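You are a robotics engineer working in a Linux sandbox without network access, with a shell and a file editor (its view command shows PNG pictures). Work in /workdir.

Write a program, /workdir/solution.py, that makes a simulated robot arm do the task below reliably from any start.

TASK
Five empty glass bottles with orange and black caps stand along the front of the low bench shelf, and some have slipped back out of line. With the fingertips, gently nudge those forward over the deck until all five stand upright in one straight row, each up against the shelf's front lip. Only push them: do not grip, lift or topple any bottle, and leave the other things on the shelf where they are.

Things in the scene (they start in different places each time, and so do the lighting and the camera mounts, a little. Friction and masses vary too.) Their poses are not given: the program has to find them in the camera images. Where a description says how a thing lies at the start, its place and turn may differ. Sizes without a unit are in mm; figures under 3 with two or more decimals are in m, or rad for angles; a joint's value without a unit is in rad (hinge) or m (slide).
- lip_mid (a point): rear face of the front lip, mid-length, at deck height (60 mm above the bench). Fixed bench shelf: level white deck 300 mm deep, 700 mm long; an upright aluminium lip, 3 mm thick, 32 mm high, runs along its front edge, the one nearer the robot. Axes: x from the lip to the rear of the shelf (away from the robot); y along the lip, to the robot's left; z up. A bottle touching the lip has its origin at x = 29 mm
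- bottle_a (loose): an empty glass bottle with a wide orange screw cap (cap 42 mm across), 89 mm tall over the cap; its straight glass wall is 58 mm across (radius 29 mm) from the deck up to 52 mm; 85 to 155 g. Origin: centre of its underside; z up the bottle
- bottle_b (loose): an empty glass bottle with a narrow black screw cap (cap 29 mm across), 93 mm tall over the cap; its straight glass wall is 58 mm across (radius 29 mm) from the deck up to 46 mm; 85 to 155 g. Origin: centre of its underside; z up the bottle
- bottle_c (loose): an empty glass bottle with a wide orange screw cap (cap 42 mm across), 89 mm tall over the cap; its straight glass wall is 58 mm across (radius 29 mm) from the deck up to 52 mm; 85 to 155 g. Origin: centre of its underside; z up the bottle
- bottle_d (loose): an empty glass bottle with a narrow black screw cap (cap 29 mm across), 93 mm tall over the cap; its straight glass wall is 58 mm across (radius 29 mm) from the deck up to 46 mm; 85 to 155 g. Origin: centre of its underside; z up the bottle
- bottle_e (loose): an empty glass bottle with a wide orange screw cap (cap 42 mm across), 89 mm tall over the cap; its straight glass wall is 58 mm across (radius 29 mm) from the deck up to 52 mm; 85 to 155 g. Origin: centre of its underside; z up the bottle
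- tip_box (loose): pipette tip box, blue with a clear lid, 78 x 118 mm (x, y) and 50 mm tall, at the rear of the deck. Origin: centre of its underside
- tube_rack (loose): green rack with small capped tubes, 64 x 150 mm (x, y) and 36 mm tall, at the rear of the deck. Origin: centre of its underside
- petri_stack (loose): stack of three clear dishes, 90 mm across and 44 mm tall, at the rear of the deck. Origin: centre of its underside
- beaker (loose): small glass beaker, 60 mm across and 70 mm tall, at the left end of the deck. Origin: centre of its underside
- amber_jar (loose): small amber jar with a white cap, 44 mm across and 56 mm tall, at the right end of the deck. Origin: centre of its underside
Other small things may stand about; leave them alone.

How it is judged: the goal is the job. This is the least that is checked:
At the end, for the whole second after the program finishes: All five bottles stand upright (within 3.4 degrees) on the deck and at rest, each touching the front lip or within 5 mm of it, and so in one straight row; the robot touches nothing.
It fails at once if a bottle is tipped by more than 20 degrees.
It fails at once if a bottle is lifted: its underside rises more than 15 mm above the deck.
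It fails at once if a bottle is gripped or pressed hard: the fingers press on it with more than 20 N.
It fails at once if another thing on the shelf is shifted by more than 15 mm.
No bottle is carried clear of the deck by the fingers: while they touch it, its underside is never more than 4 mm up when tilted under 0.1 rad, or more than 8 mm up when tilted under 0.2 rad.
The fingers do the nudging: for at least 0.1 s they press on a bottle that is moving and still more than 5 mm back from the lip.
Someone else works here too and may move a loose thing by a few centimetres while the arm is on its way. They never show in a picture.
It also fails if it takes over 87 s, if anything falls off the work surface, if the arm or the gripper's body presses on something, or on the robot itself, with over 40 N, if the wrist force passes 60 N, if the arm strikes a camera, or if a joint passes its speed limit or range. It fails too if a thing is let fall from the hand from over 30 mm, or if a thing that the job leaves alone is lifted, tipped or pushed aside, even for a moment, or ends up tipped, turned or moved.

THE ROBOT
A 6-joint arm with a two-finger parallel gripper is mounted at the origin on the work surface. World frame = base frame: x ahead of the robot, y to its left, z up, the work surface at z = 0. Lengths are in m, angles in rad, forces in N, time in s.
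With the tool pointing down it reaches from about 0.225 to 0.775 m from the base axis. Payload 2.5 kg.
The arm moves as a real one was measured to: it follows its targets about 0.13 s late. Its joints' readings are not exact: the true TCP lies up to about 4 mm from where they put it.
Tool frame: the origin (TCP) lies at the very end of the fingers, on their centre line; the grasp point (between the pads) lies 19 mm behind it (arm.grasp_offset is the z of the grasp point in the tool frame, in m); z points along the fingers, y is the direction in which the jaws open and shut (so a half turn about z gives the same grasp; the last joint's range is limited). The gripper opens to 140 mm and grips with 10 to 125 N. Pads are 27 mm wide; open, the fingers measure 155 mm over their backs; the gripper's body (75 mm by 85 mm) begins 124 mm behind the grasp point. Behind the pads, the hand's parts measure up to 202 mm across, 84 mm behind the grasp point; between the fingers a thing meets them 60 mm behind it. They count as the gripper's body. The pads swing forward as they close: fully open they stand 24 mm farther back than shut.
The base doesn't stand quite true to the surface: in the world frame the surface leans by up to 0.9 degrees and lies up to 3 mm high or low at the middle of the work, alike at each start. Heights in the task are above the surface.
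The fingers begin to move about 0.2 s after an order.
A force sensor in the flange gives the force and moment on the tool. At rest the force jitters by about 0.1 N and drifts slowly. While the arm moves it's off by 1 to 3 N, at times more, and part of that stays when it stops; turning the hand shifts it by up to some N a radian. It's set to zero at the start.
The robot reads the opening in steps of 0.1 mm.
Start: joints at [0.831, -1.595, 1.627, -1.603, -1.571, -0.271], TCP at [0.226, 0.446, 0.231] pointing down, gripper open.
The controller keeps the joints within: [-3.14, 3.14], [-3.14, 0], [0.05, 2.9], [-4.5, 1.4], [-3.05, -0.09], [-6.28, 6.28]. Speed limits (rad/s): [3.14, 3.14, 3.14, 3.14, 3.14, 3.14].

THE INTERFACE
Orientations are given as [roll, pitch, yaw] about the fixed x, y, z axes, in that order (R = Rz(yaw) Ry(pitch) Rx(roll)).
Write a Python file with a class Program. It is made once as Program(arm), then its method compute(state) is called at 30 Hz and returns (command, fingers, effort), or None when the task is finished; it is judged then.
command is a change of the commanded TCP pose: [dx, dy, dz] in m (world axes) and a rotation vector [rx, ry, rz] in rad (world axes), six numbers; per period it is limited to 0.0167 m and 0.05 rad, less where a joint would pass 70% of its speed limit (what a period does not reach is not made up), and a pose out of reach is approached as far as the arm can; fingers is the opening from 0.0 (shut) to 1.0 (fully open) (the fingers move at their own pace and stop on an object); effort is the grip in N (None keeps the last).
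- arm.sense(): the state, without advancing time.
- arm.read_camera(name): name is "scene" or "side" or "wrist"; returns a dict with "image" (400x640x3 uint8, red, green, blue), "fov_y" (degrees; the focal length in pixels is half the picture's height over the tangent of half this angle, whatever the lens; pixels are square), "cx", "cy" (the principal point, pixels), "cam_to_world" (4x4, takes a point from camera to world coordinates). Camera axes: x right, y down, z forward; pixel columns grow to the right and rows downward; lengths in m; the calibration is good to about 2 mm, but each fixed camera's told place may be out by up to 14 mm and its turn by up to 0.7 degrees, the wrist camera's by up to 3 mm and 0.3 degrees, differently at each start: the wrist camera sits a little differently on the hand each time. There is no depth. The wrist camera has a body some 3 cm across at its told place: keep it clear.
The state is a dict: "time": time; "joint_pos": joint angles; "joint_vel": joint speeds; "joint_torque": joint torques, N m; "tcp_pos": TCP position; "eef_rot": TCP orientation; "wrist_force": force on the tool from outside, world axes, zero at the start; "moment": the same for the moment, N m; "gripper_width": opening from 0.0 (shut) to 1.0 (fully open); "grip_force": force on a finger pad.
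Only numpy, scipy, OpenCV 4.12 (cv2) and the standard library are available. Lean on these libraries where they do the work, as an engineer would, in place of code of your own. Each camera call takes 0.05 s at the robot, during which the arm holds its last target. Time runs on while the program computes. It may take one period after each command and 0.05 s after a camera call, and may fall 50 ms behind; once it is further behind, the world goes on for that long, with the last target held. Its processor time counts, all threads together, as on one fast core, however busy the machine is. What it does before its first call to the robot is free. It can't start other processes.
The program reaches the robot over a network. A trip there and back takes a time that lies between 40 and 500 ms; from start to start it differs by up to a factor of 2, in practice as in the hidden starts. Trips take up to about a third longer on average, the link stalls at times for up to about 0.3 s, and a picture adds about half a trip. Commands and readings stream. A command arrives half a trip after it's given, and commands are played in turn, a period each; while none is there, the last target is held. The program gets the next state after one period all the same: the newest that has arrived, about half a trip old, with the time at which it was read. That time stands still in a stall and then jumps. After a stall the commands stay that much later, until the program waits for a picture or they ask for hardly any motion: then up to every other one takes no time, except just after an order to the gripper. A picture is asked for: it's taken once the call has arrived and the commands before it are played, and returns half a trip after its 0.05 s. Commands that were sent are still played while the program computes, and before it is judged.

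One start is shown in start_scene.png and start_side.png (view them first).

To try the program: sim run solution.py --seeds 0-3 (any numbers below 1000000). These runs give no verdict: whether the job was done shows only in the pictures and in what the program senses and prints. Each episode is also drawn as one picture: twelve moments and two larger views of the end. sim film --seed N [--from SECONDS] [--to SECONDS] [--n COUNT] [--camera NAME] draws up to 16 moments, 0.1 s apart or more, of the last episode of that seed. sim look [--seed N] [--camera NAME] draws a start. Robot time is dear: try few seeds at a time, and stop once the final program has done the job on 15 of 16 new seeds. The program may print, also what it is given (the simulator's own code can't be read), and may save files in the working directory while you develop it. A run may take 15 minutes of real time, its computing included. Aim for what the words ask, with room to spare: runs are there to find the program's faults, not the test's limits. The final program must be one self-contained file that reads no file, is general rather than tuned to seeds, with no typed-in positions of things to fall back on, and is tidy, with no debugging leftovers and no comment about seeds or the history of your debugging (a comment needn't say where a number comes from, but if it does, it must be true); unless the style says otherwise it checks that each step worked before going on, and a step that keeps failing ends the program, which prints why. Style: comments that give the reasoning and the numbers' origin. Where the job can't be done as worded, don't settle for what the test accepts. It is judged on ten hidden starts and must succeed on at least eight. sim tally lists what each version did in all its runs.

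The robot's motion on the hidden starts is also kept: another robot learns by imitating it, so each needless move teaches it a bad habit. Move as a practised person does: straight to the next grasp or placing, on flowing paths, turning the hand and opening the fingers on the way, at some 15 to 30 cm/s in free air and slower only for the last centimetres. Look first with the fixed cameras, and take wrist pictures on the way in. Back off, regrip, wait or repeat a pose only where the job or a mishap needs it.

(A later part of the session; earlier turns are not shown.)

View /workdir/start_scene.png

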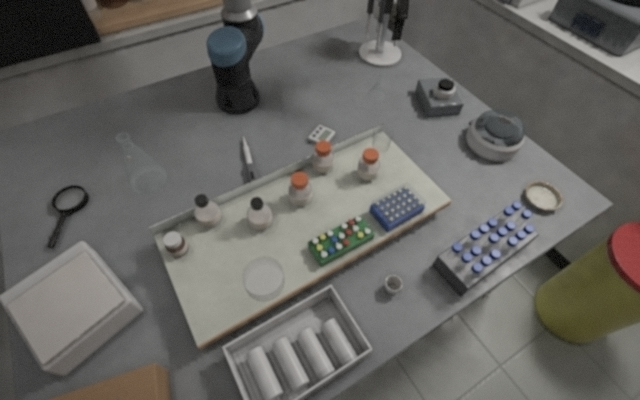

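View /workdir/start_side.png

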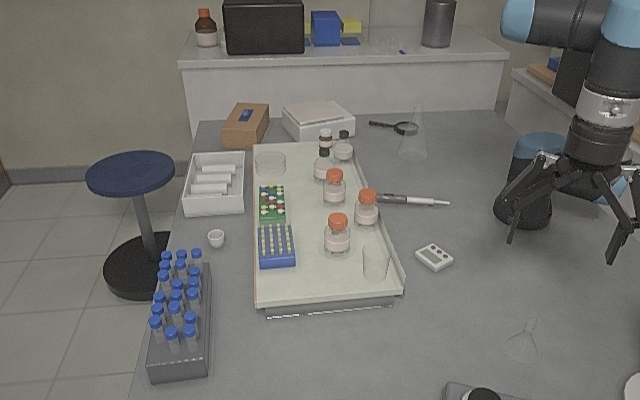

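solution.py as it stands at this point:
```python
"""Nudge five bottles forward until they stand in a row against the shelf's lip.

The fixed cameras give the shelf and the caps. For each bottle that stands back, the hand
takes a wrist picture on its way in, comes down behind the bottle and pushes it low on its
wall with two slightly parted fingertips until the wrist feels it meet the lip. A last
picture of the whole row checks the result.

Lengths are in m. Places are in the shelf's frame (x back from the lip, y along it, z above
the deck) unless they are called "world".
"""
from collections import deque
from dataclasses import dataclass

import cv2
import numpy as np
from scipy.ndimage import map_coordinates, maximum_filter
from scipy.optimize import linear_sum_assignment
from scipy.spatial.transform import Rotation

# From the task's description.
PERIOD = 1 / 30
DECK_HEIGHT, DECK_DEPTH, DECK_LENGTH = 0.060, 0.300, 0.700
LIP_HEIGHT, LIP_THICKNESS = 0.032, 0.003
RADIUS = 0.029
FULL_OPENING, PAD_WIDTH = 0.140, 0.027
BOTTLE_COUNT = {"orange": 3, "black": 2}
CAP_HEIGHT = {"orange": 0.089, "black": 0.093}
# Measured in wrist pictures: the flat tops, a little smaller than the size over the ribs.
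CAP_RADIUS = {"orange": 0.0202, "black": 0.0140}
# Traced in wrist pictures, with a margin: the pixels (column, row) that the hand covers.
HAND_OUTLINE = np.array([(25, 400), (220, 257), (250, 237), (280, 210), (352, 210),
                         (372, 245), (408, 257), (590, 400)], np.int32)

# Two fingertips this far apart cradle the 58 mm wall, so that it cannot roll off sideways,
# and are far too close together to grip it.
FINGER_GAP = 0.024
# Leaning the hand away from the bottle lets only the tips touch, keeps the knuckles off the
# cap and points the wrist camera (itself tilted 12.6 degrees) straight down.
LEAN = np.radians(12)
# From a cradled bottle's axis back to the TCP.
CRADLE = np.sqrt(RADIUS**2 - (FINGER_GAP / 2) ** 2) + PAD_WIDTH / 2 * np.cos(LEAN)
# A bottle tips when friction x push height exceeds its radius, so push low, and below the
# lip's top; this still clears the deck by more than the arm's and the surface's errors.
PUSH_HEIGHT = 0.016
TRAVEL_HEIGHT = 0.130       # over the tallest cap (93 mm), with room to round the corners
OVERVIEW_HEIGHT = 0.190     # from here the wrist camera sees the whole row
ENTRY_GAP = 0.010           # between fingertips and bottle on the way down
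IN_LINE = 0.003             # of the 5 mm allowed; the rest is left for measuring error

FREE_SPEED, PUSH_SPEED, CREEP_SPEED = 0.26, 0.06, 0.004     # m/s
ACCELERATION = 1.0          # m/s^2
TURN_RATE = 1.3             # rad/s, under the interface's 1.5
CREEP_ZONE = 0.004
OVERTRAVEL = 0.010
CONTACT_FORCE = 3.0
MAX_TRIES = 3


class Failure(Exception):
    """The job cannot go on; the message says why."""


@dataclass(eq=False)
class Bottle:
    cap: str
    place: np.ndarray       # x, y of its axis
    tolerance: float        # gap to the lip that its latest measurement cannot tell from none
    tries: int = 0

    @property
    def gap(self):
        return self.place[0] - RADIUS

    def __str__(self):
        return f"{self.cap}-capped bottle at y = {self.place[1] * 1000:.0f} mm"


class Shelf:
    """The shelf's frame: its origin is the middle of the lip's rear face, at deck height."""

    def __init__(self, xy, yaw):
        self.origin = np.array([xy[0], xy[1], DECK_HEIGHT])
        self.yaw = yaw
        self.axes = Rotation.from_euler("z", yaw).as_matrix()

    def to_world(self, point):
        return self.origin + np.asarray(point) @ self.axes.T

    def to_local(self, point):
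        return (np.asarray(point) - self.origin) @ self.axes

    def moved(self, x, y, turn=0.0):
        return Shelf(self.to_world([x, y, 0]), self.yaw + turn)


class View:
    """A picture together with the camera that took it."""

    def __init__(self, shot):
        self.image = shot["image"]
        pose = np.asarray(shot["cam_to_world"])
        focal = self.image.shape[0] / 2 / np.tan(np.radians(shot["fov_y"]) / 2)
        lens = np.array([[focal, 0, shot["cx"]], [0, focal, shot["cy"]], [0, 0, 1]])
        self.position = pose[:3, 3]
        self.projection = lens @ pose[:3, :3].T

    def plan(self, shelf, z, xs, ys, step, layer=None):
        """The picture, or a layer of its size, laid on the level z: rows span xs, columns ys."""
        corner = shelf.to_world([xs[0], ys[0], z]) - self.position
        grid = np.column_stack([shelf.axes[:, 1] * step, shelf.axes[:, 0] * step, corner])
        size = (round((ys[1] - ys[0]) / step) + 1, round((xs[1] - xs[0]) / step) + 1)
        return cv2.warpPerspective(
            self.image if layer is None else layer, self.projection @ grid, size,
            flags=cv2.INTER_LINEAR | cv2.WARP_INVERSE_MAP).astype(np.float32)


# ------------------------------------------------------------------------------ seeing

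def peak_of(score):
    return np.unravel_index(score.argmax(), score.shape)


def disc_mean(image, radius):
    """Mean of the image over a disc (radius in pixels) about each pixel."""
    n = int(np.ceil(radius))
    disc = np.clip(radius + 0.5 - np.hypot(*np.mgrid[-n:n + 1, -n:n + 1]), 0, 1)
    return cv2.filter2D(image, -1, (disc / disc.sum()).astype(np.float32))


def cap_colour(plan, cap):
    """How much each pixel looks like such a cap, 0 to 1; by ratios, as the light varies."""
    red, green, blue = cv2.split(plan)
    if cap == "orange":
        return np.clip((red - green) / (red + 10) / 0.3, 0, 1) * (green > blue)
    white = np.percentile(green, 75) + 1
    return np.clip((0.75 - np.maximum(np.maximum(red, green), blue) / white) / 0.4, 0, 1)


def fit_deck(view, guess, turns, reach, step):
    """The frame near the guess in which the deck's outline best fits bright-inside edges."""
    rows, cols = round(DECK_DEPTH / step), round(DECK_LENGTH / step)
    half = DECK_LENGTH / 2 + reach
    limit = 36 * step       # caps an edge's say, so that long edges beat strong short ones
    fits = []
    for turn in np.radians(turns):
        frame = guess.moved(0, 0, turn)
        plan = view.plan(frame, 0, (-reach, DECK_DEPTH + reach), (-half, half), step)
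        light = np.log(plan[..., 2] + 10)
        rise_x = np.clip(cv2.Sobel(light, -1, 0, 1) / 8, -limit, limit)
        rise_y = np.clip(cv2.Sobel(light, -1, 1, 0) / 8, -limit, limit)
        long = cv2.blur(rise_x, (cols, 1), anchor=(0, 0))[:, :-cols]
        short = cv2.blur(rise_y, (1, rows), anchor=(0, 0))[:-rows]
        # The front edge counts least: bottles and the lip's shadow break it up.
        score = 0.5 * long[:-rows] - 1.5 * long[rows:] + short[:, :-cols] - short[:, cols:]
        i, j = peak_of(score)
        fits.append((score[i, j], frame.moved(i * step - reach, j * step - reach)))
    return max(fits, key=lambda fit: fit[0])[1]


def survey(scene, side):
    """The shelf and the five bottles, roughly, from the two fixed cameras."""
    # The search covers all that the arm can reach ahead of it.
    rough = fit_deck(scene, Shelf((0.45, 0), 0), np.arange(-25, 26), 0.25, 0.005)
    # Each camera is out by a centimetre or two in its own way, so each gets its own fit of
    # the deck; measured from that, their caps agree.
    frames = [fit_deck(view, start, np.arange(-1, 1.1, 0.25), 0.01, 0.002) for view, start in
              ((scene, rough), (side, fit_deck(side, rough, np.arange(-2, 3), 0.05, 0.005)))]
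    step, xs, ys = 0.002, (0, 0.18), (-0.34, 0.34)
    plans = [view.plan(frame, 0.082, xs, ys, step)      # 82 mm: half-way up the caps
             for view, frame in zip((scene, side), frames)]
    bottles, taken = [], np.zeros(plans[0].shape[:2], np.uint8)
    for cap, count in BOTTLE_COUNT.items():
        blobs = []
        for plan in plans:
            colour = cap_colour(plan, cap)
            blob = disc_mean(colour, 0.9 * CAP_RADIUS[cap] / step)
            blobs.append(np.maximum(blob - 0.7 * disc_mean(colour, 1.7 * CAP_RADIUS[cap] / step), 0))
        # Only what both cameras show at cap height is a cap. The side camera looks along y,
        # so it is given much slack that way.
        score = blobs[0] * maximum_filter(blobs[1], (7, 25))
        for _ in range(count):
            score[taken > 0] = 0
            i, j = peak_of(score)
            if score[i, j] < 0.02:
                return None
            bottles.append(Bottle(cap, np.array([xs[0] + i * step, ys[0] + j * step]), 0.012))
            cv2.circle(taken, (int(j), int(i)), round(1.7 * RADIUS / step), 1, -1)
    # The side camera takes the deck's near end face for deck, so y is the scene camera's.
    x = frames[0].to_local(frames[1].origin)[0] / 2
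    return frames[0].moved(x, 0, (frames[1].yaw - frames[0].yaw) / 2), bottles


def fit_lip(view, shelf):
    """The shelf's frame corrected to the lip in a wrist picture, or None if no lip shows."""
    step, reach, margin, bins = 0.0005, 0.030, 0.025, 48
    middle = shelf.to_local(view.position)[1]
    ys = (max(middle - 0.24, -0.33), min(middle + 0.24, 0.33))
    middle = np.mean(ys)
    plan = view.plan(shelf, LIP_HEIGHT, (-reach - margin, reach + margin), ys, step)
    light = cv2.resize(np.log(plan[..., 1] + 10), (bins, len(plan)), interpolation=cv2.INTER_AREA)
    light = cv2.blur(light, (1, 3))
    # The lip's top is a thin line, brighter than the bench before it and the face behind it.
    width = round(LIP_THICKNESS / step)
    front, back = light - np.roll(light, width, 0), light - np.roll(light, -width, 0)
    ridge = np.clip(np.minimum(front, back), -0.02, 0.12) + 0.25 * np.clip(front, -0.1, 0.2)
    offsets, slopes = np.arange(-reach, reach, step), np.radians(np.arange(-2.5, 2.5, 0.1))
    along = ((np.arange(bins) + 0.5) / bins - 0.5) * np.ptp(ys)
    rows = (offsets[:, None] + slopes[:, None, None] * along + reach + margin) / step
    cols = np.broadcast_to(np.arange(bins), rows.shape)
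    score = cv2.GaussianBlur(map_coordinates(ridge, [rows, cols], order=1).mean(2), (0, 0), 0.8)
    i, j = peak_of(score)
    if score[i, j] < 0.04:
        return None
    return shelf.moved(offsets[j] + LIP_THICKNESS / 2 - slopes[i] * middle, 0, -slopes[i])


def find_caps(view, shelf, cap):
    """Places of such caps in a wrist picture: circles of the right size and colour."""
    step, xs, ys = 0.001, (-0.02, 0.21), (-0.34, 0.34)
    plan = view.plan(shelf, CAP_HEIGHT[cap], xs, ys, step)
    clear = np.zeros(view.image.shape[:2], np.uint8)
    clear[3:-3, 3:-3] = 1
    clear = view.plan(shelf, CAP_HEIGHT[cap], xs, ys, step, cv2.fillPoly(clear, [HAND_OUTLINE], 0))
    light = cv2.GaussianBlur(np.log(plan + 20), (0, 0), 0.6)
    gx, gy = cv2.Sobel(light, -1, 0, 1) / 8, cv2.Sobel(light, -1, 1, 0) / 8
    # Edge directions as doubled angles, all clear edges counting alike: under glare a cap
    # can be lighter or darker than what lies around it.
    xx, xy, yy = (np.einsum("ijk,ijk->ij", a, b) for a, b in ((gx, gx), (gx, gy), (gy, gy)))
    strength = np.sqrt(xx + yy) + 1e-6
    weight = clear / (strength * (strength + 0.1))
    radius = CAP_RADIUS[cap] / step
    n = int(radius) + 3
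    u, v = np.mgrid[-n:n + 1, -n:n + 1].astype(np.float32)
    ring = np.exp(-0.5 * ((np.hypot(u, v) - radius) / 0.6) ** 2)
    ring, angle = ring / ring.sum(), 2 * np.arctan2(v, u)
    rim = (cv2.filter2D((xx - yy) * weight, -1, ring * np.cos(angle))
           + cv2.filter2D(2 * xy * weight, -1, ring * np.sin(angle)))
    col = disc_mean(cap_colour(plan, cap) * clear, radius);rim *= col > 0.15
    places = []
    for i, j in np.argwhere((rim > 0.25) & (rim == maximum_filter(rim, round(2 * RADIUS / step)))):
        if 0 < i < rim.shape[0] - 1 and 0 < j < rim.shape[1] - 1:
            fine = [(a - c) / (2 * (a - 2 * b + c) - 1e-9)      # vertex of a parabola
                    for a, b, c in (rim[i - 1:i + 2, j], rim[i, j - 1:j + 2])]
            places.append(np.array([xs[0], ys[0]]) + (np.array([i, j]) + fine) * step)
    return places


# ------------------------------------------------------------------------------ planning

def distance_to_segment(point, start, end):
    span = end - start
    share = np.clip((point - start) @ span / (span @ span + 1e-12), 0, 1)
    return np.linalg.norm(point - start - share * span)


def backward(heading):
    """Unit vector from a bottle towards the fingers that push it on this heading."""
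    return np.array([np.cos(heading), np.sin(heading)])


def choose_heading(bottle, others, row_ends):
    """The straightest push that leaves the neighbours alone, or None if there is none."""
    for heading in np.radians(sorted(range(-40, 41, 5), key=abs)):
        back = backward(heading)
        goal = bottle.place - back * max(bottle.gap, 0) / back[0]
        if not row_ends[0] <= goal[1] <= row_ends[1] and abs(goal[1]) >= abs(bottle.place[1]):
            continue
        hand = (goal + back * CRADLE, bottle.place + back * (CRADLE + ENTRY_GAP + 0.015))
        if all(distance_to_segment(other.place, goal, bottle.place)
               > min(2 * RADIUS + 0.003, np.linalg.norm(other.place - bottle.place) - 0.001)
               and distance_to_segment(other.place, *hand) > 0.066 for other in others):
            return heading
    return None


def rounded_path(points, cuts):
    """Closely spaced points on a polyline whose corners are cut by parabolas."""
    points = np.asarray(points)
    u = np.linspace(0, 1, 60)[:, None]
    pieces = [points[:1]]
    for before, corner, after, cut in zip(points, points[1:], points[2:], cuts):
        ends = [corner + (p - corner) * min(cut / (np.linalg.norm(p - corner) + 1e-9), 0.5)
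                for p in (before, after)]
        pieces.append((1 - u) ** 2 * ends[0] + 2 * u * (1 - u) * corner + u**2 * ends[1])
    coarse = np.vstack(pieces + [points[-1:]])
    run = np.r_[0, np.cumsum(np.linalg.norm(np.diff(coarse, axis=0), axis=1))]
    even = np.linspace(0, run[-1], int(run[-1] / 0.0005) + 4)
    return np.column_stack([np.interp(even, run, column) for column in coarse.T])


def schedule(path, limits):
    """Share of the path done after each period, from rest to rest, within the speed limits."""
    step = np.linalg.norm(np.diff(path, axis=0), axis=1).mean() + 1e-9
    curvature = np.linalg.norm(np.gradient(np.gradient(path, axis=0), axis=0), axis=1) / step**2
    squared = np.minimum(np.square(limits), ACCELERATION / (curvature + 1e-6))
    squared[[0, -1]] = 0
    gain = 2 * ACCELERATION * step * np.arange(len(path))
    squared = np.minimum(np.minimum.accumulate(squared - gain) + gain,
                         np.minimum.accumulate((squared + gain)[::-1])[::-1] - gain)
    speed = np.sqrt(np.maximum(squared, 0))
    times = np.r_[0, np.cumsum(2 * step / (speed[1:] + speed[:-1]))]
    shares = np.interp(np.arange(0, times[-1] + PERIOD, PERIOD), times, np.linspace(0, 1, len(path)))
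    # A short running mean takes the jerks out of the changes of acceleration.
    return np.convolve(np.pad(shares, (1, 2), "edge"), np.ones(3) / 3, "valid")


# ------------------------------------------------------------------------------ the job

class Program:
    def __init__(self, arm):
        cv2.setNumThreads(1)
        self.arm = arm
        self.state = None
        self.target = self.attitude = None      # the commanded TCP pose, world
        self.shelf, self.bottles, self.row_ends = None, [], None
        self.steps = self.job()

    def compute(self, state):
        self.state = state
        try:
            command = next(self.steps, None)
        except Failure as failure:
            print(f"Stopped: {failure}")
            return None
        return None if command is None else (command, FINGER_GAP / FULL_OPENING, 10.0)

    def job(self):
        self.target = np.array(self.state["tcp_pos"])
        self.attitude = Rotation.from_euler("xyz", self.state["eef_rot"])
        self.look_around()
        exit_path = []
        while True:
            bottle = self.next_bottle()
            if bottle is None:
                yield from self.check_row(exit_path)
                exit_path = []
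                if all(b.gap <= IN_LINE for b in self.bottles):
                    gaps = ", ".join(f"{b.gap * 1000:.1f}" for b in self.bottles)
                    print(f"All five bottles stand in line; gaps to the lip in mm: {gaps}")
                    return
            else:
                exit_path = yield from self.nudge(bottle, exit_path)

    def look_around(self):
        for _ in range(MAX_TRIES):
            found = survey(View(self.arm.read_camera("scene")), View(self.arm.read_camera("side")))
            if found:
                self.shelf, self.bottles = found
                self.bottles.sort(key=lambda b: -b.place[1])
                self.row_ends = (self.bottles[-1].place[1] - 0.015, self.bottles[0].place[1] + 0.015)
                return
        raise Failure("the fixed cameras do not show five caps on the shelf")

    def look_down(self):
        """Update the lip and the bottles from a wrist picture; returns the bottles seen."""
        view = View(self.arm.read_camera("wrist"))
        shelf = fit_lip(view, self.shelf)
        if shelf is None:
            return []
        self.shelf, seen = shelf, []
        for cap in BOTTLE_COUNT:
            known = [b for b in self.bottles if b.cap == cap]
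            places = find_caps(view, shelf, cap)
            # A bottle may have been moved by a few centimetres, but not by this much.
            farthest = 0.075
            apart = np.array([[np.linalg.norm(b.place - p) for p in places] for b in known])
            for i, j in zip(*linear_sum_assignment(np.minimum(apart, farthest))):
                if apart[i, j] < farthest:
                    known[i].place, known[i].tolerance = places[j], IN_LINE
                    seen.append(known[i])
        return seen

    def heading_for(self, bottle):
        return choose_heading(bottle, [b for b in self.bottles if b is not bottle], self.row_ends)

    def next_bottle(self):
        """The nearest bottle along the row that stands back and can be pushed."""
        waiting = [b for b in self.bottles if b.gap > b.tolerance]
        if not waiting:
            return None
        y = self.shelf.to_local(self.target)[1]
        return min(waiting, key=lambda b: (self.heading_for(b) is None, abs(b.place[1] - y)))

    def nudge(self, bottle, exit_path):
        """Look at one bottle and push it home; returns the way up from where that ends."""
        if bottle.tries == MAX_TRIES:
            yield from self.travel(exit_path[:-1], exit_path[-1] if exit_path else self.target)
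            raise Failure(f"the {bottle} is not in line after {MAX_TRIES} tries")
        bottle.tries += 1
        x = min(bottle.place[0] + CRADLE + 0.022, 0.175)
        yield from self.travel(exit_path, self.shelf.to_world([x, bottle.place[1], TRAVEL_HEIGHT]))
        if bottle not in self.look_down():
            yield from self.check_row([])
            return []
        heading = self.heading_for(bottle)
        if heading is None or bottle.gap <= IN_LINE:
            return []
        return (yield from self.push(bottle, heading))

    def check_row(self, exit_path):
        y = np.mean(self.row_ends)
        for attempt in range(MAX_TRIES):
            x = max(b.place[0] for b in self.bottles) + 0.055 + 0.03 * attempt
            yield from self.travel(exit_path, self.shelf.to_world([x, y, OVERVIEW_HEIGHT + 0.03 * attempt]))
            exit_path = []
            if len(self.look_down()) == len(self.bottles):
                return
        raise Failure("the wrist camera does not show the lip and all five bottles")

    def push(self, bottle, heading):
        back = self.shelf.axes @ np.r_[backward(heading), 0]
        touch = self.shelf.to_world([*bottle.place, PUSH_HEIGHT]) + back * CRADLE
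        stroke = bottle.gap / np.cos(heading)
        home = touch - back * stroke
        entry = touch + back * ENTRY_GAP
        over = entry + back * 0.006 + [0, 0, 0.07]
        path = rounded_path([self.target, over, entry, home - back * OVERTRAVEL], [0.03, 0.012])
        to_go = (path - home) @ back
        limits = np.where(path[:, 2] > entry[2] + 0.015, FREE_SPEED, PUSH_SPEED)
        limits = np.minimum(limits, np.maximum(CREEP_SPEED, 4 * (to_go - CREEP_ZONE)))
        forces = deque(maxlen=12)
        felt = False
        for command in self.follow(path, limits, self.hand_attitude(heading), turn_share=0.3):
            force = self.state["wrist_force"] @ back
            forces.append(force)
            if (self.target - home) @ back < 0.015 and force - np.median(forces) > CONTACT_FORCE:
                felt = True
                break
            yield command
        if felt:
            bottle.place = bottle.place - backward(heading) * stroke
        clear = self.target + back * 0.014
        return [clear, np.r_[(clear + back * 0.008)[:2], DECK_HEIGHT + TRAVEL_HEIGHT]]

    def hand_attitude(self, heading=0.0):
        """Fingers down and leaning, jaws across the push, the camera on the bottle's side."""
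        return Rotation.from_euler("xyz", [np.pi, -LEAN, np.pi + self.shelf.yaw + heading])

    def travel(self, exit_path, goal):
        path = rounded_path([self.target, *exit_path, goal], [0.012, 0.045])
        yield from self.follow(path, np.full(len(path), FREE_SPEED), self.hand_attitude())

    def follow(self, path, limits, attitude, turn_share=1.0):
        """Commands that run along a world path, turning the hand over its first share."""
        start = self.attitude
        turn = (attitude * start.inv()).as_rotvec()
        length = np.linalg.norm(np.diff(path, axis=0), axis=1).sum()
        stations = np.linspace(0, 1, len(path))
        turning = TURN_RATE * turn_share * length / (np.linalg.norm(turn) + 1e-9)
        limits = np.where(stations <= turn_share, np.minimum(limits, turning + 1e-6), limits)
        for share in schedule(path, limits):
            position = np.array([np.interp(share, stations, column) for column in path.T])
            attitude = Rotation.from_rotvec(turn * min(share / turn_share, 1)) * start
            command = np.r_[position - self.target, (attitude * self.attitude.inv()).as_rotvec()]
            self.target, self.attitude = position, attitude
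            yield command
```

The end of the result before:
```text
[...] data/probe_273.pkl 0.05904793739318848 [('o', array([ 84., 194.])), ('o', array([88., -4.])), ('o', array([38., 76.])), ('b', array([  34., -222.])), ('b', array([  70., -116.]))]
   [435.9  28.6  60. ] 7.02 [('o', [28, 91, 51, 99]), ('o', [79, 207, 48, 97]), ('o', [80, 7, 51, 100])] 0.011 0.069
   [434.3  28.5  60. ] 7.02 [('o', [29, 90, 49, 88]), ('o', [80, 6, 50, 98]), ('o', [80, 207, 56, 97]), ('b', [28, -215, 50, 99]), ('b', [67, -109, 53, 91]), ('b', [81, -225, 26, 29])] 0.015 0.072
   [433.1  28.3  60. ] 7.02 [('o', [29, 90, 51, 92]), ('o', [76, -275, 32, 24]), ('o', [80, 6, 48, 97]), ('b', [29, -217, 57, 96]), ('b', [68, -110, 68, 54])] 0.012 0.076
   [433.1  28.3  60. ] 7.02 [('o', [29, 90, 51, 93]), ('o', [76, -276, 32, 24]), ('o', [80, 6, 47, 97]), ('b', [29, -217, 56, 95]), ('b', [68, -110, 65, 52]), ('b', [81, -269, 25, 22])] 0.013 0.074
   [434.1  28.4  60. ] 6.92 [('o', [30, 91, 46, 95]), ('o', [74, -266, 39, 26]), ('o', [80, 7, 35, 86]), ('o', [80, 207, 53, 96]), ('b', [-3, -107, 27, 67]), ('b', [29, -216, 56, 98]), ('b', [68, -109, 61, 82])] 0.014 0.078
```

```bash
cd /workdir; python3 - <<'E'
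s=open('solution.py').read()
s=s.replace("col = disc_mean(cap_colour(plan, cap) * clear, radius);rim *= col > 0.15",'''# The amber jar makes a good circle but a poor orange; glare can turn a black top grey,
    # but its rim stays sharp.
    least_rim, least_colour = {"orange": (0.25, 0.35), "black": (0.38, 0.03)}[cap]
    coloured = disc_mean(cap_colour(plan, cap) * clear, radius) > least_colour
    peaks = rim * coloured == maximum_filter(rim * coloured, round(2 * RADIUS / step))''')
s=s.replace("np.argwhere((rim > 0.25) & (rim == maximum_filter(rim, round(2 * RADIUS / step))))","np.argwhere(peaks & coloured & (rim > least_rim))")
s=s.replace("ys[0] + j * step]), 0.012)","ys[0] + j * step]), 0.016)")
open('solution.py','w').write(s)
E
cat > dev/go.sh <<'E'
cd /workdir; cat solution.py dev/hook.py > dev/logged.py; sim run dev/logged.py --seeds $1
E
bash dev/go.sh 0-1
```

```text
seed 0: ran (28.28 s, 0.49 s of it while the program computed)
  peaks (forces smoothed over 0.04 s; joint_speed as a share of its limit): {'wrist_N': 13.88, 'joint_speed': 0.51}
  printed:
      0.0 fixed yaw -6.75  b(81.0,224)  o(-1.0,118)  b(81.0,-12)  o(81.0,-104)  o(-1.0,-222)
    id 431_-24
      2.8 wrist yaw -5.75 *b(83.1,223) *o(-0.6,119) *b(86.0,1)  o(81.0,-104)  o(-1.0,-222)
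     10.6 wrist yaw -5.75 *b(-1.9,222) *o(-0.7,118) *b(85.3,-12) *o(84.6,-102) *o(-1.2,-216)
     18.3 wrist yaw -5.75  b(-1.9,222) *o(0.4,118) *b(-1.3,-14) *o(84.6,-103) *o(-0.9,-217)
     26.2 wrist yaw -5.85 *b(-0.3,223) *o(0.1,119) *b(-0.0,-12) *o(-1.0,-102) *o(-0.9,-216)
    All five bottles stand in line; gaps to the lip in mm: -0.3, 0.1, -0.0, -1.0, -0.9
      push h0 5.5s stop cmd -6.2 meas -4.0 peak 10.4N at -4.3
      push h0 5.8s stop cmd -7.3 meas -4.9 peak 11.0N at -5.3
      push h0 6.1s stop cmd -8.6 meas -5.5 peak 13.8N at -6.2
seed 1: ran (24.86 s, 0.48 s of it while the program computed)
  peaks (forces smoothed over 0.04 s; joint_speed as a share of its limit): {'wrist_N': 10.44, 'joint_speed': 0.58}
  printed:
      0.0 fixed yaw 6.13  o(55.0,194)  o(9.0,76)  o(59.0,-4)  b(41.0,-116)  b(5.0,-222)
    id 436_28
      2.6 wrist yaw 7.12 *o(50.0,206) *o(-0.8,91) *o(50.5,7)  b(41.0,-116)  b(5.0,-222)
      9.4 wrist yaw 7.02 *o(-0.7,204) *o(-0.7,90) *o(50.6,7) *b(38.1,-109) *b(4.3,-203)
     16.4 wrist yaw 7.02  o(-0.7,204) *o(0.3,90) *o(-1.0,4) *b(38.9,-109) *b(-0.2,-217)
     23.0 wrist yaw 7.02 *o(0.4,204) *o(0.8,91) *o(-0.7,5) *b(-0.7,-111) *b(-0.6,-216)
    All five bottles stand in line; gaps to the lip in mm: 0.4, 0.8, -0.7, -0.7, -0.6
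      push h0 4.6s stop cmd -4.7 meas -2.8 peak 8.7N at -3.2
      push h0 5.1s stop cmd -6.8 meas -4.7 peak 10.3N at -5.0
      push h0 4.8s stop cmd -6.1 meas -4.0 peak 8.6N at -4.4
seed 0 drawn, picture: /workdir/pics/film_10_0.png
seed 1 drawn, picture: /workdir/pics/film_10_1.png
2 run
```

View /workdir/pics/film_10_0.png

```bash
cd /workdir; cat > dev/plot.py <<'E'
import pickle,sys,numpy as np,cv2
rows=[]
for f in sys.argv[1:]:
    shots,log,pushes=pickle.load(open(f,'rb'));r=[]
    for i,j,home,back,h in pushes[:4]:
        im=np.full((330,480,3),255,'u1');L=log[i:j+30]
        for v in range(-5,21,5): cv2.line(im,(0,250-v*10),(480,250-v*10),(200,200,200))
        for k in range(0,len(L),30): cv2.line(im,(k*480//len(L),0),(k*480//len(L),330),(220,220,220))
        F=np.array([l[0]['wrist_force'] for l in L]);F=F-F[0]
        for y,c in ((F@back,(0,0,255)),(F[:,2],(255,150,0)),([(l[0]['tcp_pos']-home)@back*1e3 for l in L],(0,150,0)),([(l[1]-home)@back*1e3 for l in L],(0,0,0)),([(l[0]['tcp_pos']-home)[2]*1e3 for l in L],(255,0,255))):
            cv2.polylines(im,[np.c_[np.arange(len(L))*480/len(L),250-10*np.array(y)].astype('i4')],False,c,1,cv2.LINE_AA)
        r.append(im)
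    while len(r)<4:r.append(im*0)
    rows.append(np.hstack(r))
cv2.imwrite('pics/a.png',np.vstack(rows))
E
python3 dev/plot.py data/run_*; python3 - <<'E'
import pickle,numpy as np
shots,log,pushes=pickle.load(open('/workdir/data/run_431_-24.pkl','rb'))
i,j,home,back,h=pushes[2]
for st,p in log[j-22:j+16]: print('%.3f cmd %.2f meas %.2f F %.2f Fz %.2f w %.4f g %.1f'%(st['time'],(p-home)@back*1e3,(st['tcp_pos']-home)@back*1e3,st['wrist_force']@back,st['wrist_force'][2],st['gripper_width'],st['grip_force']))
E
```

View /workdir/pics/a.png

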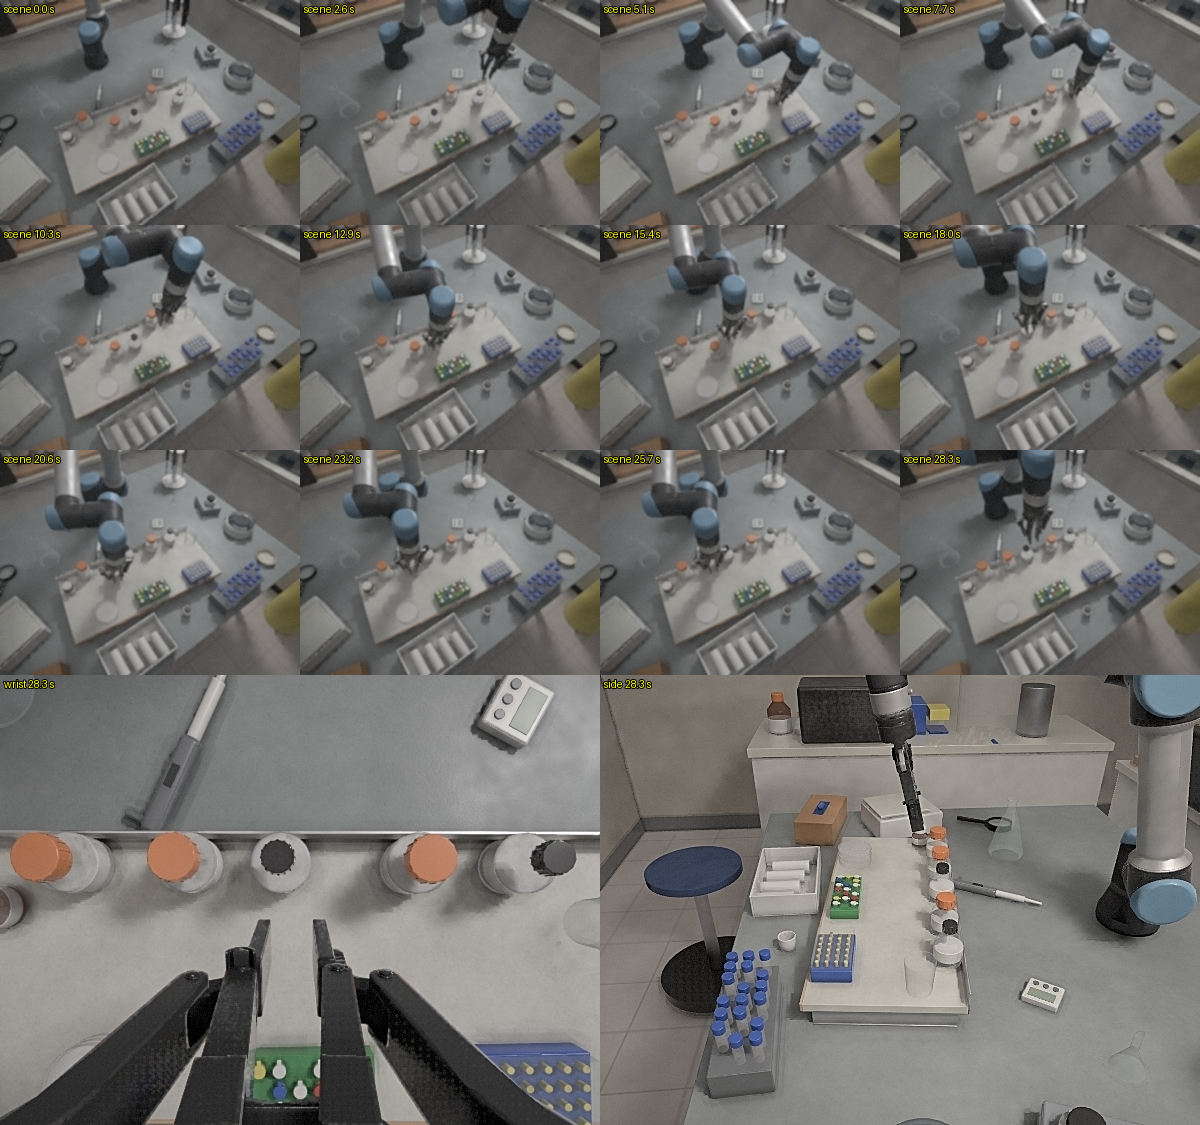

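```text
24.058 cmd -5.79 meas -3.60 F -8.48 Fz 0.63 w 0.1717 g 0.1
24.058 cmd -5.93 meas -3.60 F -8.48 Fz 0.63 w 0.1717 g 0.1
24.058 cmd -6.06 meas -3.60 F -8.48 Fz 0.63 w 0.1717 g 0.1
24.058 cmd -6.19 meas -3.60 F -8.48 Fz 0.63 w 0.1717 g 0.1
24.308 cmd -6.33 meas -4.48 F -8.30 Fz 1.18 w 0.1717 g 0.1
24.342 cmd -6.46 meas -4.52 F -8.16 Fz 1.44 w 0.1717 g 0.1
24.375 cmd -6.59 meas -4.54 F -8.22 Fz 1.29 w 0.1717 g 0.1
24.408 cmd -6.73 meas -4.56 F -8.28 Fz 1.51 w 0.1717 g 0.1
24.442 cmd -6.86 meas -4.57 F -8.16 Fz 1.50 w 0.1717 g 0.1
24.475 cmd -6.99 meas -4.60 F -8.39 Fz 1.44 w 0.1717 g 0.1
24.508 cmd -7.13 meas -4.67 F -8.27 Fz 1.65 w 0.1717 g 0.1
24.550 cmd -7.26 meas -4.78 F -7.86 Fz 1.19 w 0.1717 g 0.1
24.583 cmd -7.39 meas -4.86 F -7.66 Fz 1.50 w 0.1717 g 0.2
24.608 cmd -7.53 meas -4.93 F -7.34 Fz 1.51 w 0.1717 g 0.4
24.642 cmd -7.66 meas -5.01 F -7.43 Fz 1.13 w 0.1717 g 0.5
24.667 cmd -7.79 meas -5.08 F -7.42 Fz 1.14 w 0.1717 g 0.6
24.708 cmd -7.93 meas -5.16 F -6.83 Fz 1.11 w 0.1717 g 0.9
24.725 cmd -8.06 meas -5.20 F -7.21 Fz 1.20 w 0.1717 g 1.0
24.783 cmd -8.19 meas -5.32 F -6.16 Fz 1.06 w 0.1717 g 1.4
24.808 cmd -8.33 meas -5.36 F -5.73 Fz 1.08 w 0.1717 g 1.5
24.850 cmd -8.46 meas -5.44 F -4.66 Fz 0.89 w 0.1717 g 1.8
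24.875 cmd -8.59 meas -5.48 F -4.37 Fz 0.93 w 0.1717 g 2.0
24.917 cmd -8.54 meas -5.54 F -3.57 Fz 0.91 w 0.1717 g 2.3
24.950 cmd -7.79 meas -5.60 F -2.69 Fz 0.69 w 0.1717 g 2.6
24.983 cmd -6.13 meas -5.65 F -2.21 Fz 0.95 w 0.1717 g 2.8
25.008 cmd -3.59 meas -5.68 F -2.06 Fz 0.96 w 0.1717 g 3.0
25.025 cmd -0.74 meas -5.71 F -1.17 Fz 0.50 w 0.1717 g 3.2
25.083 cmd 1.91 meas -5.79 F -0.42 Fz 0.21 w 0.1717 g 3.6
25.108 cmd 3.92 meas -5.83 F 0.17 Fz 0.13 w 0.1717 g 3.8
25.150 cmd 5.31 meas -5.88 F 1.08 Fz 0.30 w 0.1710 g 4.2
25.175 cmd 6.07 meas -5.91 F 1.45 Fz 0.41 w 0.1710 g 4.4
25.217 cmd 6.49 meas -5.98 F 2.40 Fz 0.55 w 0.1710 g 4.7
25.250 cmd 6.98 meas -6.01 F 3.20 Fz 0.24 w 0.1710 g 5.0
25.283 cmd 7.54 meas -6.05 F 3.60 Fz 0.50 w 0.1710 g 5.3
25.308 cmd 8.13 meas -6.09 F 4.18 Fz 0.63 w 0.1710 g 5.5
25.342 cmd 8.74 meas -6.13 F 4.50 Fz 0.16 w 0.1710 g 5.8
25.383 cmd 9.34 meas -6.17 F 5.41 Fz -0.09 w 0.1710 g 6.1
25.400 cmd 9.95 meas -6.17 F 5.48 Fz 0.18 w 0.1710 g 6.1
```

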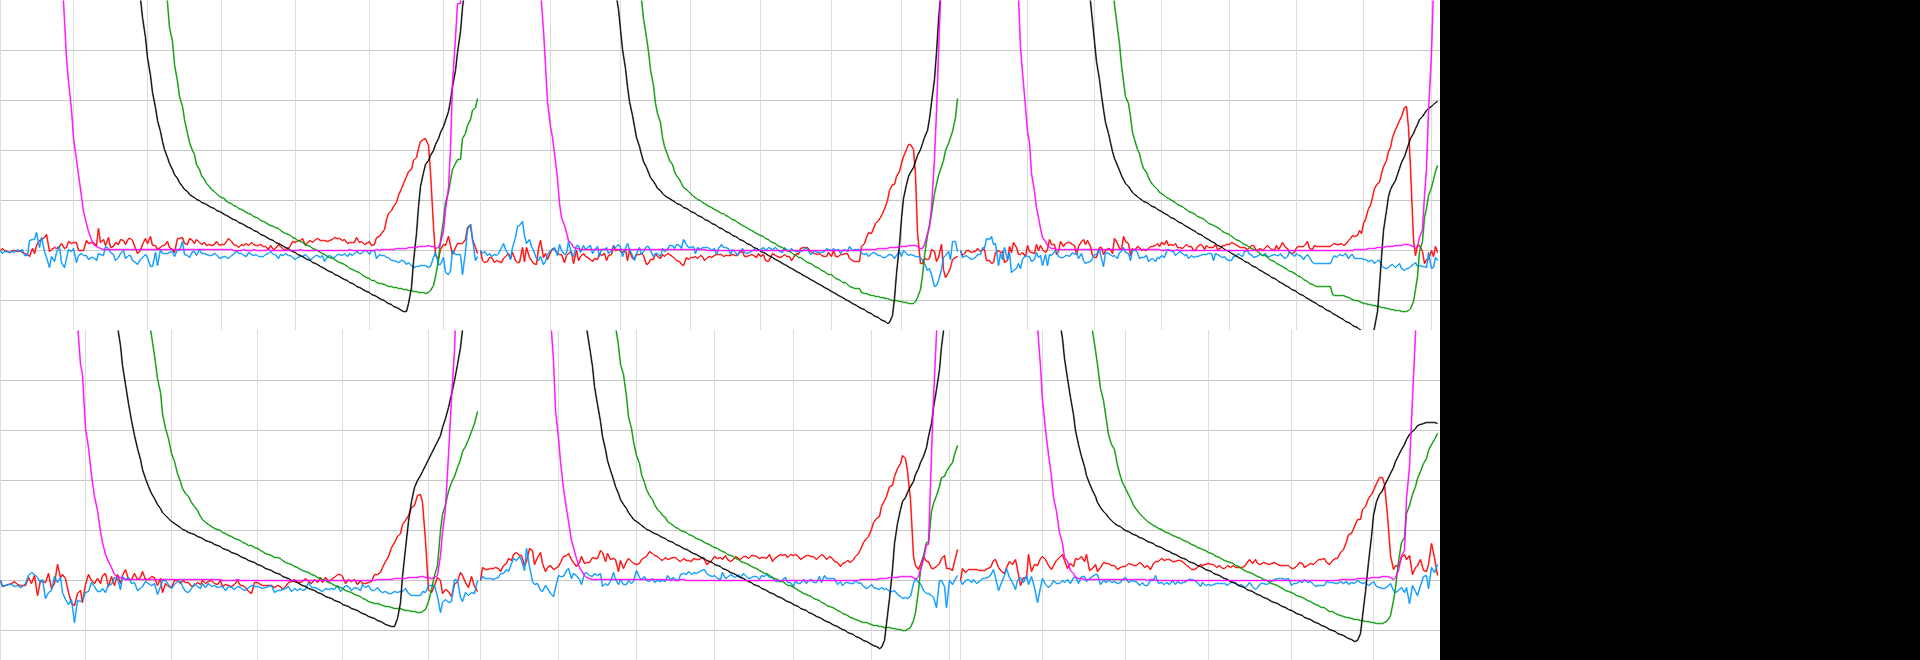

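```bash
cd /workdir; python3 - <<'E'
import pickle,numpy as np,glob
np.set_printoptions(precision=2,suppress=True,linewidth=220)
for f in glob.glob('data/run_*'):
  shots,log,pushes=pickle.load(open(f,'rb'))
  for i,j,home,back,h in pushes[:2]:
    print(np.array([l[0]['grip_force'] for l in log[i:j+12:2]]))
E
```

```text
[0.   0.   0.   0.   0.   0.   0.   0.   0.   0.   0.   0.   0.   0.   0.   0.   0.   0.   0.   0.   0.   0.01 0.17 0.09 0.09 0.09 0.09 0.09 0.09 0.09 0.1  0.1  0.1  0.1  0.1  0.1  0.1  0.1  0.1  0.1  0.1  0.1  0.1
 0.1  0.1  0.1  0.1  0.1  0.1  0.1  0.1  0.1  0.1  0.1  0.1  0.1  0.1  0.1  0.1  0.1  0.1  0.1  0.11 0.11 0.1  0.27 0.44 0.84 1.19 1.61 1.9  2.43 2.8  3.26 3.08]
[0.   0.   0.   0.   0.   0.   0.   0.   0.   0.   0.   0.   0.   0.   0.   0.   0.   0.   0.   0.   0.01 0.04 0.16 0.1  0.1  0.1  0.09 0.09 0.09 0.09 0.09 0.09 0.1  0.1  0.1  0.1  0.1  0.1  0.1  0.1  0.1  0.1  0.1
 0.1  0.1  0.1  0.1  0.1  0.1  0.1  0.1  0.1  0.1  0.1  0.1  0.1  0.1  0.1  0.1  0.1  0.1  0.1  0.1  0.1  0.1  0.1  0.1  0.1  0.1  0.1  0.1  0.1  0.19 0.54 0.89 1.4  1.89 2.34 2.8  3.48 4.04 4.57 3.89]
[0.   0.   0.   0.   0.   0.   0.   0.   0.   0.   0.   0.   0.   0.   0.   0.   0.   0.   0.   0.   0.54 0.2  0.13 0.05 0.08 0.09 0.08 0.08 0.08 0.07 0.08 0.08 0.09 0.08 0.08 0.08 0.08 0.07 0.08 0.08 0.08 0.08 0.08
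 0.08 0.08 0.08 0.08 0.09 0.09 0.08 0.08 0.08 0.08 0.08 0.08 0.08 0.08 0.08 0.08 0.08 0.08 0.08 0.08 0.08 0.08 0.08 0.08 0.08 0.08 0.08 0.08 0.08 0.08 0.08 0.08 0.08 0.1  0.52 0.85 1.31 1.75 2.21 2.68 3.17 3.67 4.18
 4.64 4.51 1.07]
[0.   0.   0.   0.   0.   0.   0.   0.   0.   0.   0.   0.   0.   0.   0.   0.   0.   0.   0.   0.   0.   0.   0.1  0.07 0.05 0.06 0.06 0.06 0.06 0.06 0.06 0.06 0.06 0.06 0.06 0.06 0.06 0.06 0.06 0.06 0.06 0.06 0.06
 0.06 0.06 0.06 0.06 0.06 0.06 0.06 0.06 0.06 0.06 0.06 0.06 0.06 0.06 0.06 0.06 0.06 0.06 0.06 0.06 0.06 0.06 0.06 0.06 0.06 0.06 0.06 0.06 0.06 0.06 0.06 0.06 0.06 0.06 0.06 0.06 0.06 0.06 0.06 0.52 0.8  1.03 1.35
 1.79 2.09 2.56 2.94 3.45 3.96 4.37 3.25]
```

```bash
cd /workdir; python3 - <<'E'
s=open('solution.py').read()
a=s.index("    def push(self");b=s.index("    def hand_attitude")
s=s[:a]+'''    def push(self, bottle, heading):
        """Come down behind the bottle and push it to the lip; returns the way up again."""
        back = self.shelf.axes @ np.r_[backward(heading), 0]
        touch = self.shelf.to_world([*bottle.place, PUSH_HEIGHT]) + back * CRADLE
        stroke = bottle.gap / np.cos(heading)
        home = touch - back * stroke
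        entry = touch + back * ENTRY_GAP
        over = entry + back * 0.004 + [0, 0, 0.07]
        path = rounded_path([self.target, over, entry, home - back * OVERTRAVEL], [0.03, 0.012])
        limits = np.where(path[:, 2] > entry[2] + 0.012, FREE_SPEED, PUSH_SPEED)
        braking = 6 * np.maximum((path - home) @ back - CREEP_ZONE, 0)      # 6 mm/s per mm left
        commands = self.follow(path, np.minimum(limits, CREEP_SPEED + braking),
                               self.hand_attitude(heading), turn_share=0.3)
        # Turning the hand shifts the wrist's zero, so forces count from their recent level.
        recent = deque(maxlen=30)
        while True:
            forces = np.r_[self.state["wrist_force"], self.state["grip_force"]]
            recent.append(forces)
            rise = forces - np.median(recent, axis=0)
            to_go = (self.state["tcp_pos"] - home) @ back
            ordered = (self.target - home) @ back
            if to_go < LIP_DOUBT and (rise[3] > PAD_CONTACT or rise[:3] @ back > WRIST_CONTACT):
                bottle.place = bottle.place - backward(heading) * stroke
                break
            if np.linalg.norm(rise[:3]) > BLOCKED_FORCE:
                print(f"Something blocked the push of the {bottle}; looking again.")
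                break
            if ordered < CREEP_ZONE and to_go - ordered > MAX_LEAD:
                yield np.zeros(6)
                continue
            command = next(commands, None)
            if command is None:
                break
            yield command
        # Leave by the way that is known to be free: back off the bottle, then up.
        clear = self.target + back * np.clip((entry - self.target) @ back, 0, 0.016)
        return [clear, np.r_[clear[:2], DECK_HEIGHT + TRAVEL_HEIGHT]]

'''+s[b:]
s=s.replace('''# From a cradled bottle's axis back to the TCP.
CRADLE = np.sqrt(RADIUS**2 - (FINGER_GAP / 2) ** 2) + PAD_WIDTH / 2 * np.cos(LEAN)
''','''# From a cradled bottle's axis back to the TCP; the tips' edges were measured, by touch, to
# lie 10 mm ahead of the TCP.
CRADLE = np.sqrt(RADIUS**2 - (FINGER_GAP / 2) ** 2) + 0.010
''').replace("FULL_OPENING, PAD_WIDTH = 0.140, 0.027","FULL_OPENING = 0.140").replace("ENTRY_GAP = 0.010 ","ENTRY_GAP = 0.009 ")
s=s.replace("0.26, 0.06, 0.004 ","0.26, 0.07, 0.004 ")
s=s.replace('''CREEP_ZONE = 0.004
OVERTRAVEL = 0.010
CONTACT_FORCE = 3.0
''','''
# Against the lip the force was measured to grow by 4.5 N per mm of command, and readings
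# arrive late. So close to the lip the command may run only a little ahead of the last reading,
# which bounds the force however long the link stalls.
CREEP_ZONE, MAX_LEAD = 0.002, 0.0013
LIP_DOUBT = 0.007           # contact this early, or OVERTRAVEL late, still counts as the lip
OVERTRAVEL = 0.009
# Rises of force, N. A sliding bottle was measured to load a pad with a steady 0.1 N or so;
# the wrist is noisier and is the fallback.
PAD_CONTACT, WRIST_CONTACT, BLOCKED_FORCE = 0.3, 2.5, 7.0
''')
s=s.replace('''            places.append(np.array([xs[0], ys[0]]) + (np.array([i, j]) + fine) * step)
    return places
''','''            places.append(np.array([xs[0], ys[0]]) + (np.array([i, j]) + fine) * step)
    # The picture ends at a slant of 0.89; of a cap cut off there, the skirt is taken for the top.
    _, y, z = shelf.to_local(view.position)
    return [p for p in places if abs(p[1] - y) < 0.76 * (z - CAP_HEIGHT[cap])]
''').replace("OVERVIEW_HEIGHT = 0.190","OVERVIEW_HEIGHT = 0.200")
open('solution.py','w').write(s)
E
bash dev/go.sh 2-7
```

```text
seed 2: ran (20.87 s, 0.42 s of it while the program computed)
  peaks (forces smoothed over 0.04 s; joint_speed as a share of its limit): {'wrist_N': 4.24, 'joint_speed': 0.56}
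  printed:
      0.0 fixed yaw -5.13  b(67.0,214)  o(5.0,100)  b(57.0,0)  o(93.0,-106)  o(5.0,-214)
    id 431_108
      2.4 wrist yaw -5.63 *b(67.3,208) *o(-0.9,102)  b(57.0,0)  o(93.0,-106)  o(5.0,-214)
      8.1 wrist yaw -5.03 *b(-0.7,208) *o(-0.5,100) *b(57.9,-5) *o(91.9,-109)  o(5.0,-214)
     13.3 wrist yaw -5.03  b(-0.7,208) *o(-0.2,100) *b(-1.8,-6) *o(91.3,-110) *o(-0.4,-217)
     19.0 wrist yaw -5.13 *b(-0.2,209) *o(-0.5,101) *b(-0.6,-4) *o(-0.7,-107) *o(0.8,-215)
    All five bottles stand in line; gaps to the lip in mm: -0.2, -0.5, -0.6, -0.7, 0.8
      push h0 3.6s stop cmd -3.5 meas -2.3 peak 3.9N at -2.7
      push h0 3.4s stop cmd -2.9 meas -1.7 peak 4.5N at -2.0
      push h0 3.9s stop cmd -2.9 meas -1.6 peak 3.8N at -2.1
seed 3: ran (18.6 s, 0.45 s of it while the program computed)
  peaks (forces smoothed over 0.04 s; joint_speed as a share of its limit): {'wrist_N': 4.52, 'joint_speed': 0.59}
  printed:
      0.0 fixed yaw 1.25  o(41.0,200)  o(5.0,88)  o(61.0,-2)  b(47.0,-102)  b(1.0,-196)
    id 428_17
      2.5 wrist yaw 1.45 *o(35.8,212) *o(0.3,97) *o(59.6,6)  b(47.0,-102)  b(1.0,-196)
      7.3 wrist yaw 1.65 *o(-2.0,211) *o(-0.9,97) *o(57.4,5) *b(47.7,-98) *b(-0.7,-193)
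     12.1 wrist yaw 1.65  o(-2.0,211) *o(-0.8,97) *o(-1.6,5) *b(47.8,-98) *b(-0.6,-193)
     16.8 wrist yaw 1.85 *o(-0.8,211) *o(0.5,97) *o(-0.9,5) *b(-1.8,-98) *b(-1.2,-193)
    All five bottles stand in line; gaps to the lip in mm: -0.8, 0.5, -0.9, -1.8, -1.2
      push h0 2.5s stop cmd -0.4 meas 0.9 peak 4.7N at 0.5
      push h0 3.0s stop cmd -1.0 meas 0.2 peak 4.5N at -0.2
      push h0 2.8s stop cmd -1.1 meas 0.2 peak 5.5N at -0.3
seed 4: ran (18.71 s, 0.38 s of it while the program computed)
  peaks (forces smoothed over 0.04 s; joint_speed as a share of its limit): {'wrist_N': 4.35, 'joint_speed': 0.57}
  printed:
      0.0 fixed yaw -5.25  o(73.0,206)  o(3.0,106)  b(57.0,10)  b(91.0,-92)  o(3.0,-198)
    id 416_105
      2.5 wrist yaw -4.95 *o(70.0,208) *o(0.7,108) *b(58.1,11)  b(91.0,-92)  o(3.0,-198)
      7.3 wrist yaw -4.95 *o(-0.6,206) *o(0.2,107) *b(58.1,9) *b(92.2,-91)  o(3.0,-198)
     11.7 wrist yaw -4.85  o(-0.6,206) *o(0.7,105) *b(-0.1,7) *b(92.4,-92) *o(-0.5,-195)
     16.8 wrist yaw -5.15 *o(-0.2,206) *o(0.6,107) *b(-0.4,9) *b(-0.1,-90) *o(0.3,-193)
    All five bottles stand in line; gaps to the lip in mm: -0.2, 0.6, -0.4, -0.1, 0.3
      push h0 2.6s stop cmd 1.7 meas 2.7 peak 3.1N at 2.4
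      push h0 2.6s stop cmd 0.5 meas 1.8 peak 4.1N at 1.3
      push h0 3.3s stop cmd -0.3 meas 1.0 peak 3.7N at 0.5
seed 5: ran (17.41 s, 0.47 s of it while the program computed)
  peaks (forces smoothed over 0.04 s; joint_speed as a share of its limit): {'wrist_N': 7.09, 'joint_speed': 0.59}
  printed:
      0.0 fixed yaw -2.75  o(33.0,198)  o(1.0,110)  o(51.0,12)  b(53.0,-108)  b(-1.0,-220)
    id 427_64
      2.4 wrist yaw -2.35 *o(32.7,213) *o(-1.0,126) *o(57.2,20)  b(53.0,-108)  b(-1.0,-220)
      6.2 wrist yaw -2.35 *o(-1.5,211) *o(-0.9,125) *o(57.2,19) *b(54.7,-98)  b(-1.0,-220)
     10.2 wrist yaw -2.45  o(-1.5,211)  o(-0.9,125) *o(-2.0,19) *b(55.1,-100) *b(4.3,-203)
     14.1 wrist yaw -2.45  o(-1.5,211)  o(-0.9,125)  o(-2.0,19) *b(-0.8,-100) *b(0.1,-211)
     15.6 wrist yaw -2.45 *o(-0.6,211) *o(-0.9,125) *o(-1.2,20) *b(-0.9,-98) *b(-0.3,-208)
    All five bottles stand in line; gaps to the lip in mm: -0.6, -0.9, -1.2, -0.9, -0.3
      push h5 1.8s stop cmd 1.9 meas 3.9 peak 7.2N at 3.1
      push h0 2.2s stop cmd 1.7 meas 2.7 peak 2.7N at 2.3
      push h0 2.2s stop cmd 1.6 meas 2.6 peak 3.0N at 2.3
seed 6: ran (19.03 s, 0.43 s of it while the program computed)
  peaks (forces smoothed over 0.04 s; joint_speed as a share of its limit): {'wrist_N': 4.45, 'joint_speed': 0.54}
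  printed:
      0.0 fixed yaw -1.62  o(91.0,214)  b(1.0,90)  o(31.0,10)  o(39.0,-116)  b(5.0,-224)
    id 428_-24
      2.8 wrist yaw -0.93 *o(94.9,212) *b(0.1,92)  o(31.0,10)  o(39.0,-116)  b(5.0,-224)
      8.3 wrist yaw -0.93 *o(0.3,213) *b(0.9,93) *o(31.6,12) *o(33.5,-115)  b(5.0,-224)
     12.4 wrist yaw -0.93  o(0.3,213) *b(0.7,94) *o(-0.9,12) *o(33.9,-115) *b(0.3,-221)
     17.1 wrist yaw -0.93 *o(0.3,213) *b(0.8,94) *o(0.0,13) *o(-1.0,-114) *b(-0.1,-220)
    All five bottles stand in line; gaps to the lip in mm: 0.3, 0.8, 0.0, -1.0, -0.1
      push h0 3.1s stop cmd 0.4 meas 1.7 peak 4.8N at 1.2
      push h0 2.3s stop cmd 0.1 meas 1.5 peak 4.8N at 1.0
      push h0 2.6s stop cmd -0.9 meas 0.4 peak 4.9N at -0.1
seed 7: ran (19.44 s, 0.45 s of it while the program computed)
  peaks (forces smoothed over 0.04 s; joint_speed as a share of its limit): {'wrist_N': 3.97, 'joint_speed': 0.58}
  printed:
      0.0 fixed yaw -3.50  b(43.0,222)  o(3.0,98)  b(41.0,-4)  o(95.0,-102)  o(3.0,-224)
    id 422_-3
      2.4 wrist yaw -2.70 *b(48.4,209) *o(-1.2,94)  b(41.0,-4)  o(95.0,-102)  o(3.0,-224)
      7.4 wrist yaw -2.70 *b(-1.3,208) *o(-0.6,93) *b(45.1,-13) *o(92.8,-108)  o(3.0,-224)
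     11.9 wrist yaw -2.70  b(-1.3,208) *o(-0.4,92)  b(-0.0,-13) *o(92.3,-109) *o(-1.6,-229)
     17.7 wrist yaw -3.00 *b(-1.9,209) *o(-0.5,94) *b(-1.7,-13) *o(-1.8,-109) *o(-0.7,-227)
    All five bottles stand in line; gaps to the lip in mm: -1.9, -0.5, -1.7, -1.8, -0.7
      push h0 2.9s stop cmd -1.7 meas -0.6 peak 3.8N at -0.9
      push h0 2.9s stop cmd -1.9 meas -0.8 peak 3.5N at -1.1
      push h0 3.7s stop cmd -2.7 meas -1.4 peak 4.1N at -1.9
seed 2 drawn, picture: /workdir/pics/film_16_2.png
seed 3 drawn, picture: /workdir/pics/film_16_3.png
seed 4 drawn, picture: /workdir/pics/film_16_4.png
seed 5 drawn, picture: /workdir/pics/film_16_5.png
seed 6 drawn, picture: /workdir/pics/film_16_6.png
seed 7 drawn, picture: /workdir/pics/film_16_7.png
6 run
```

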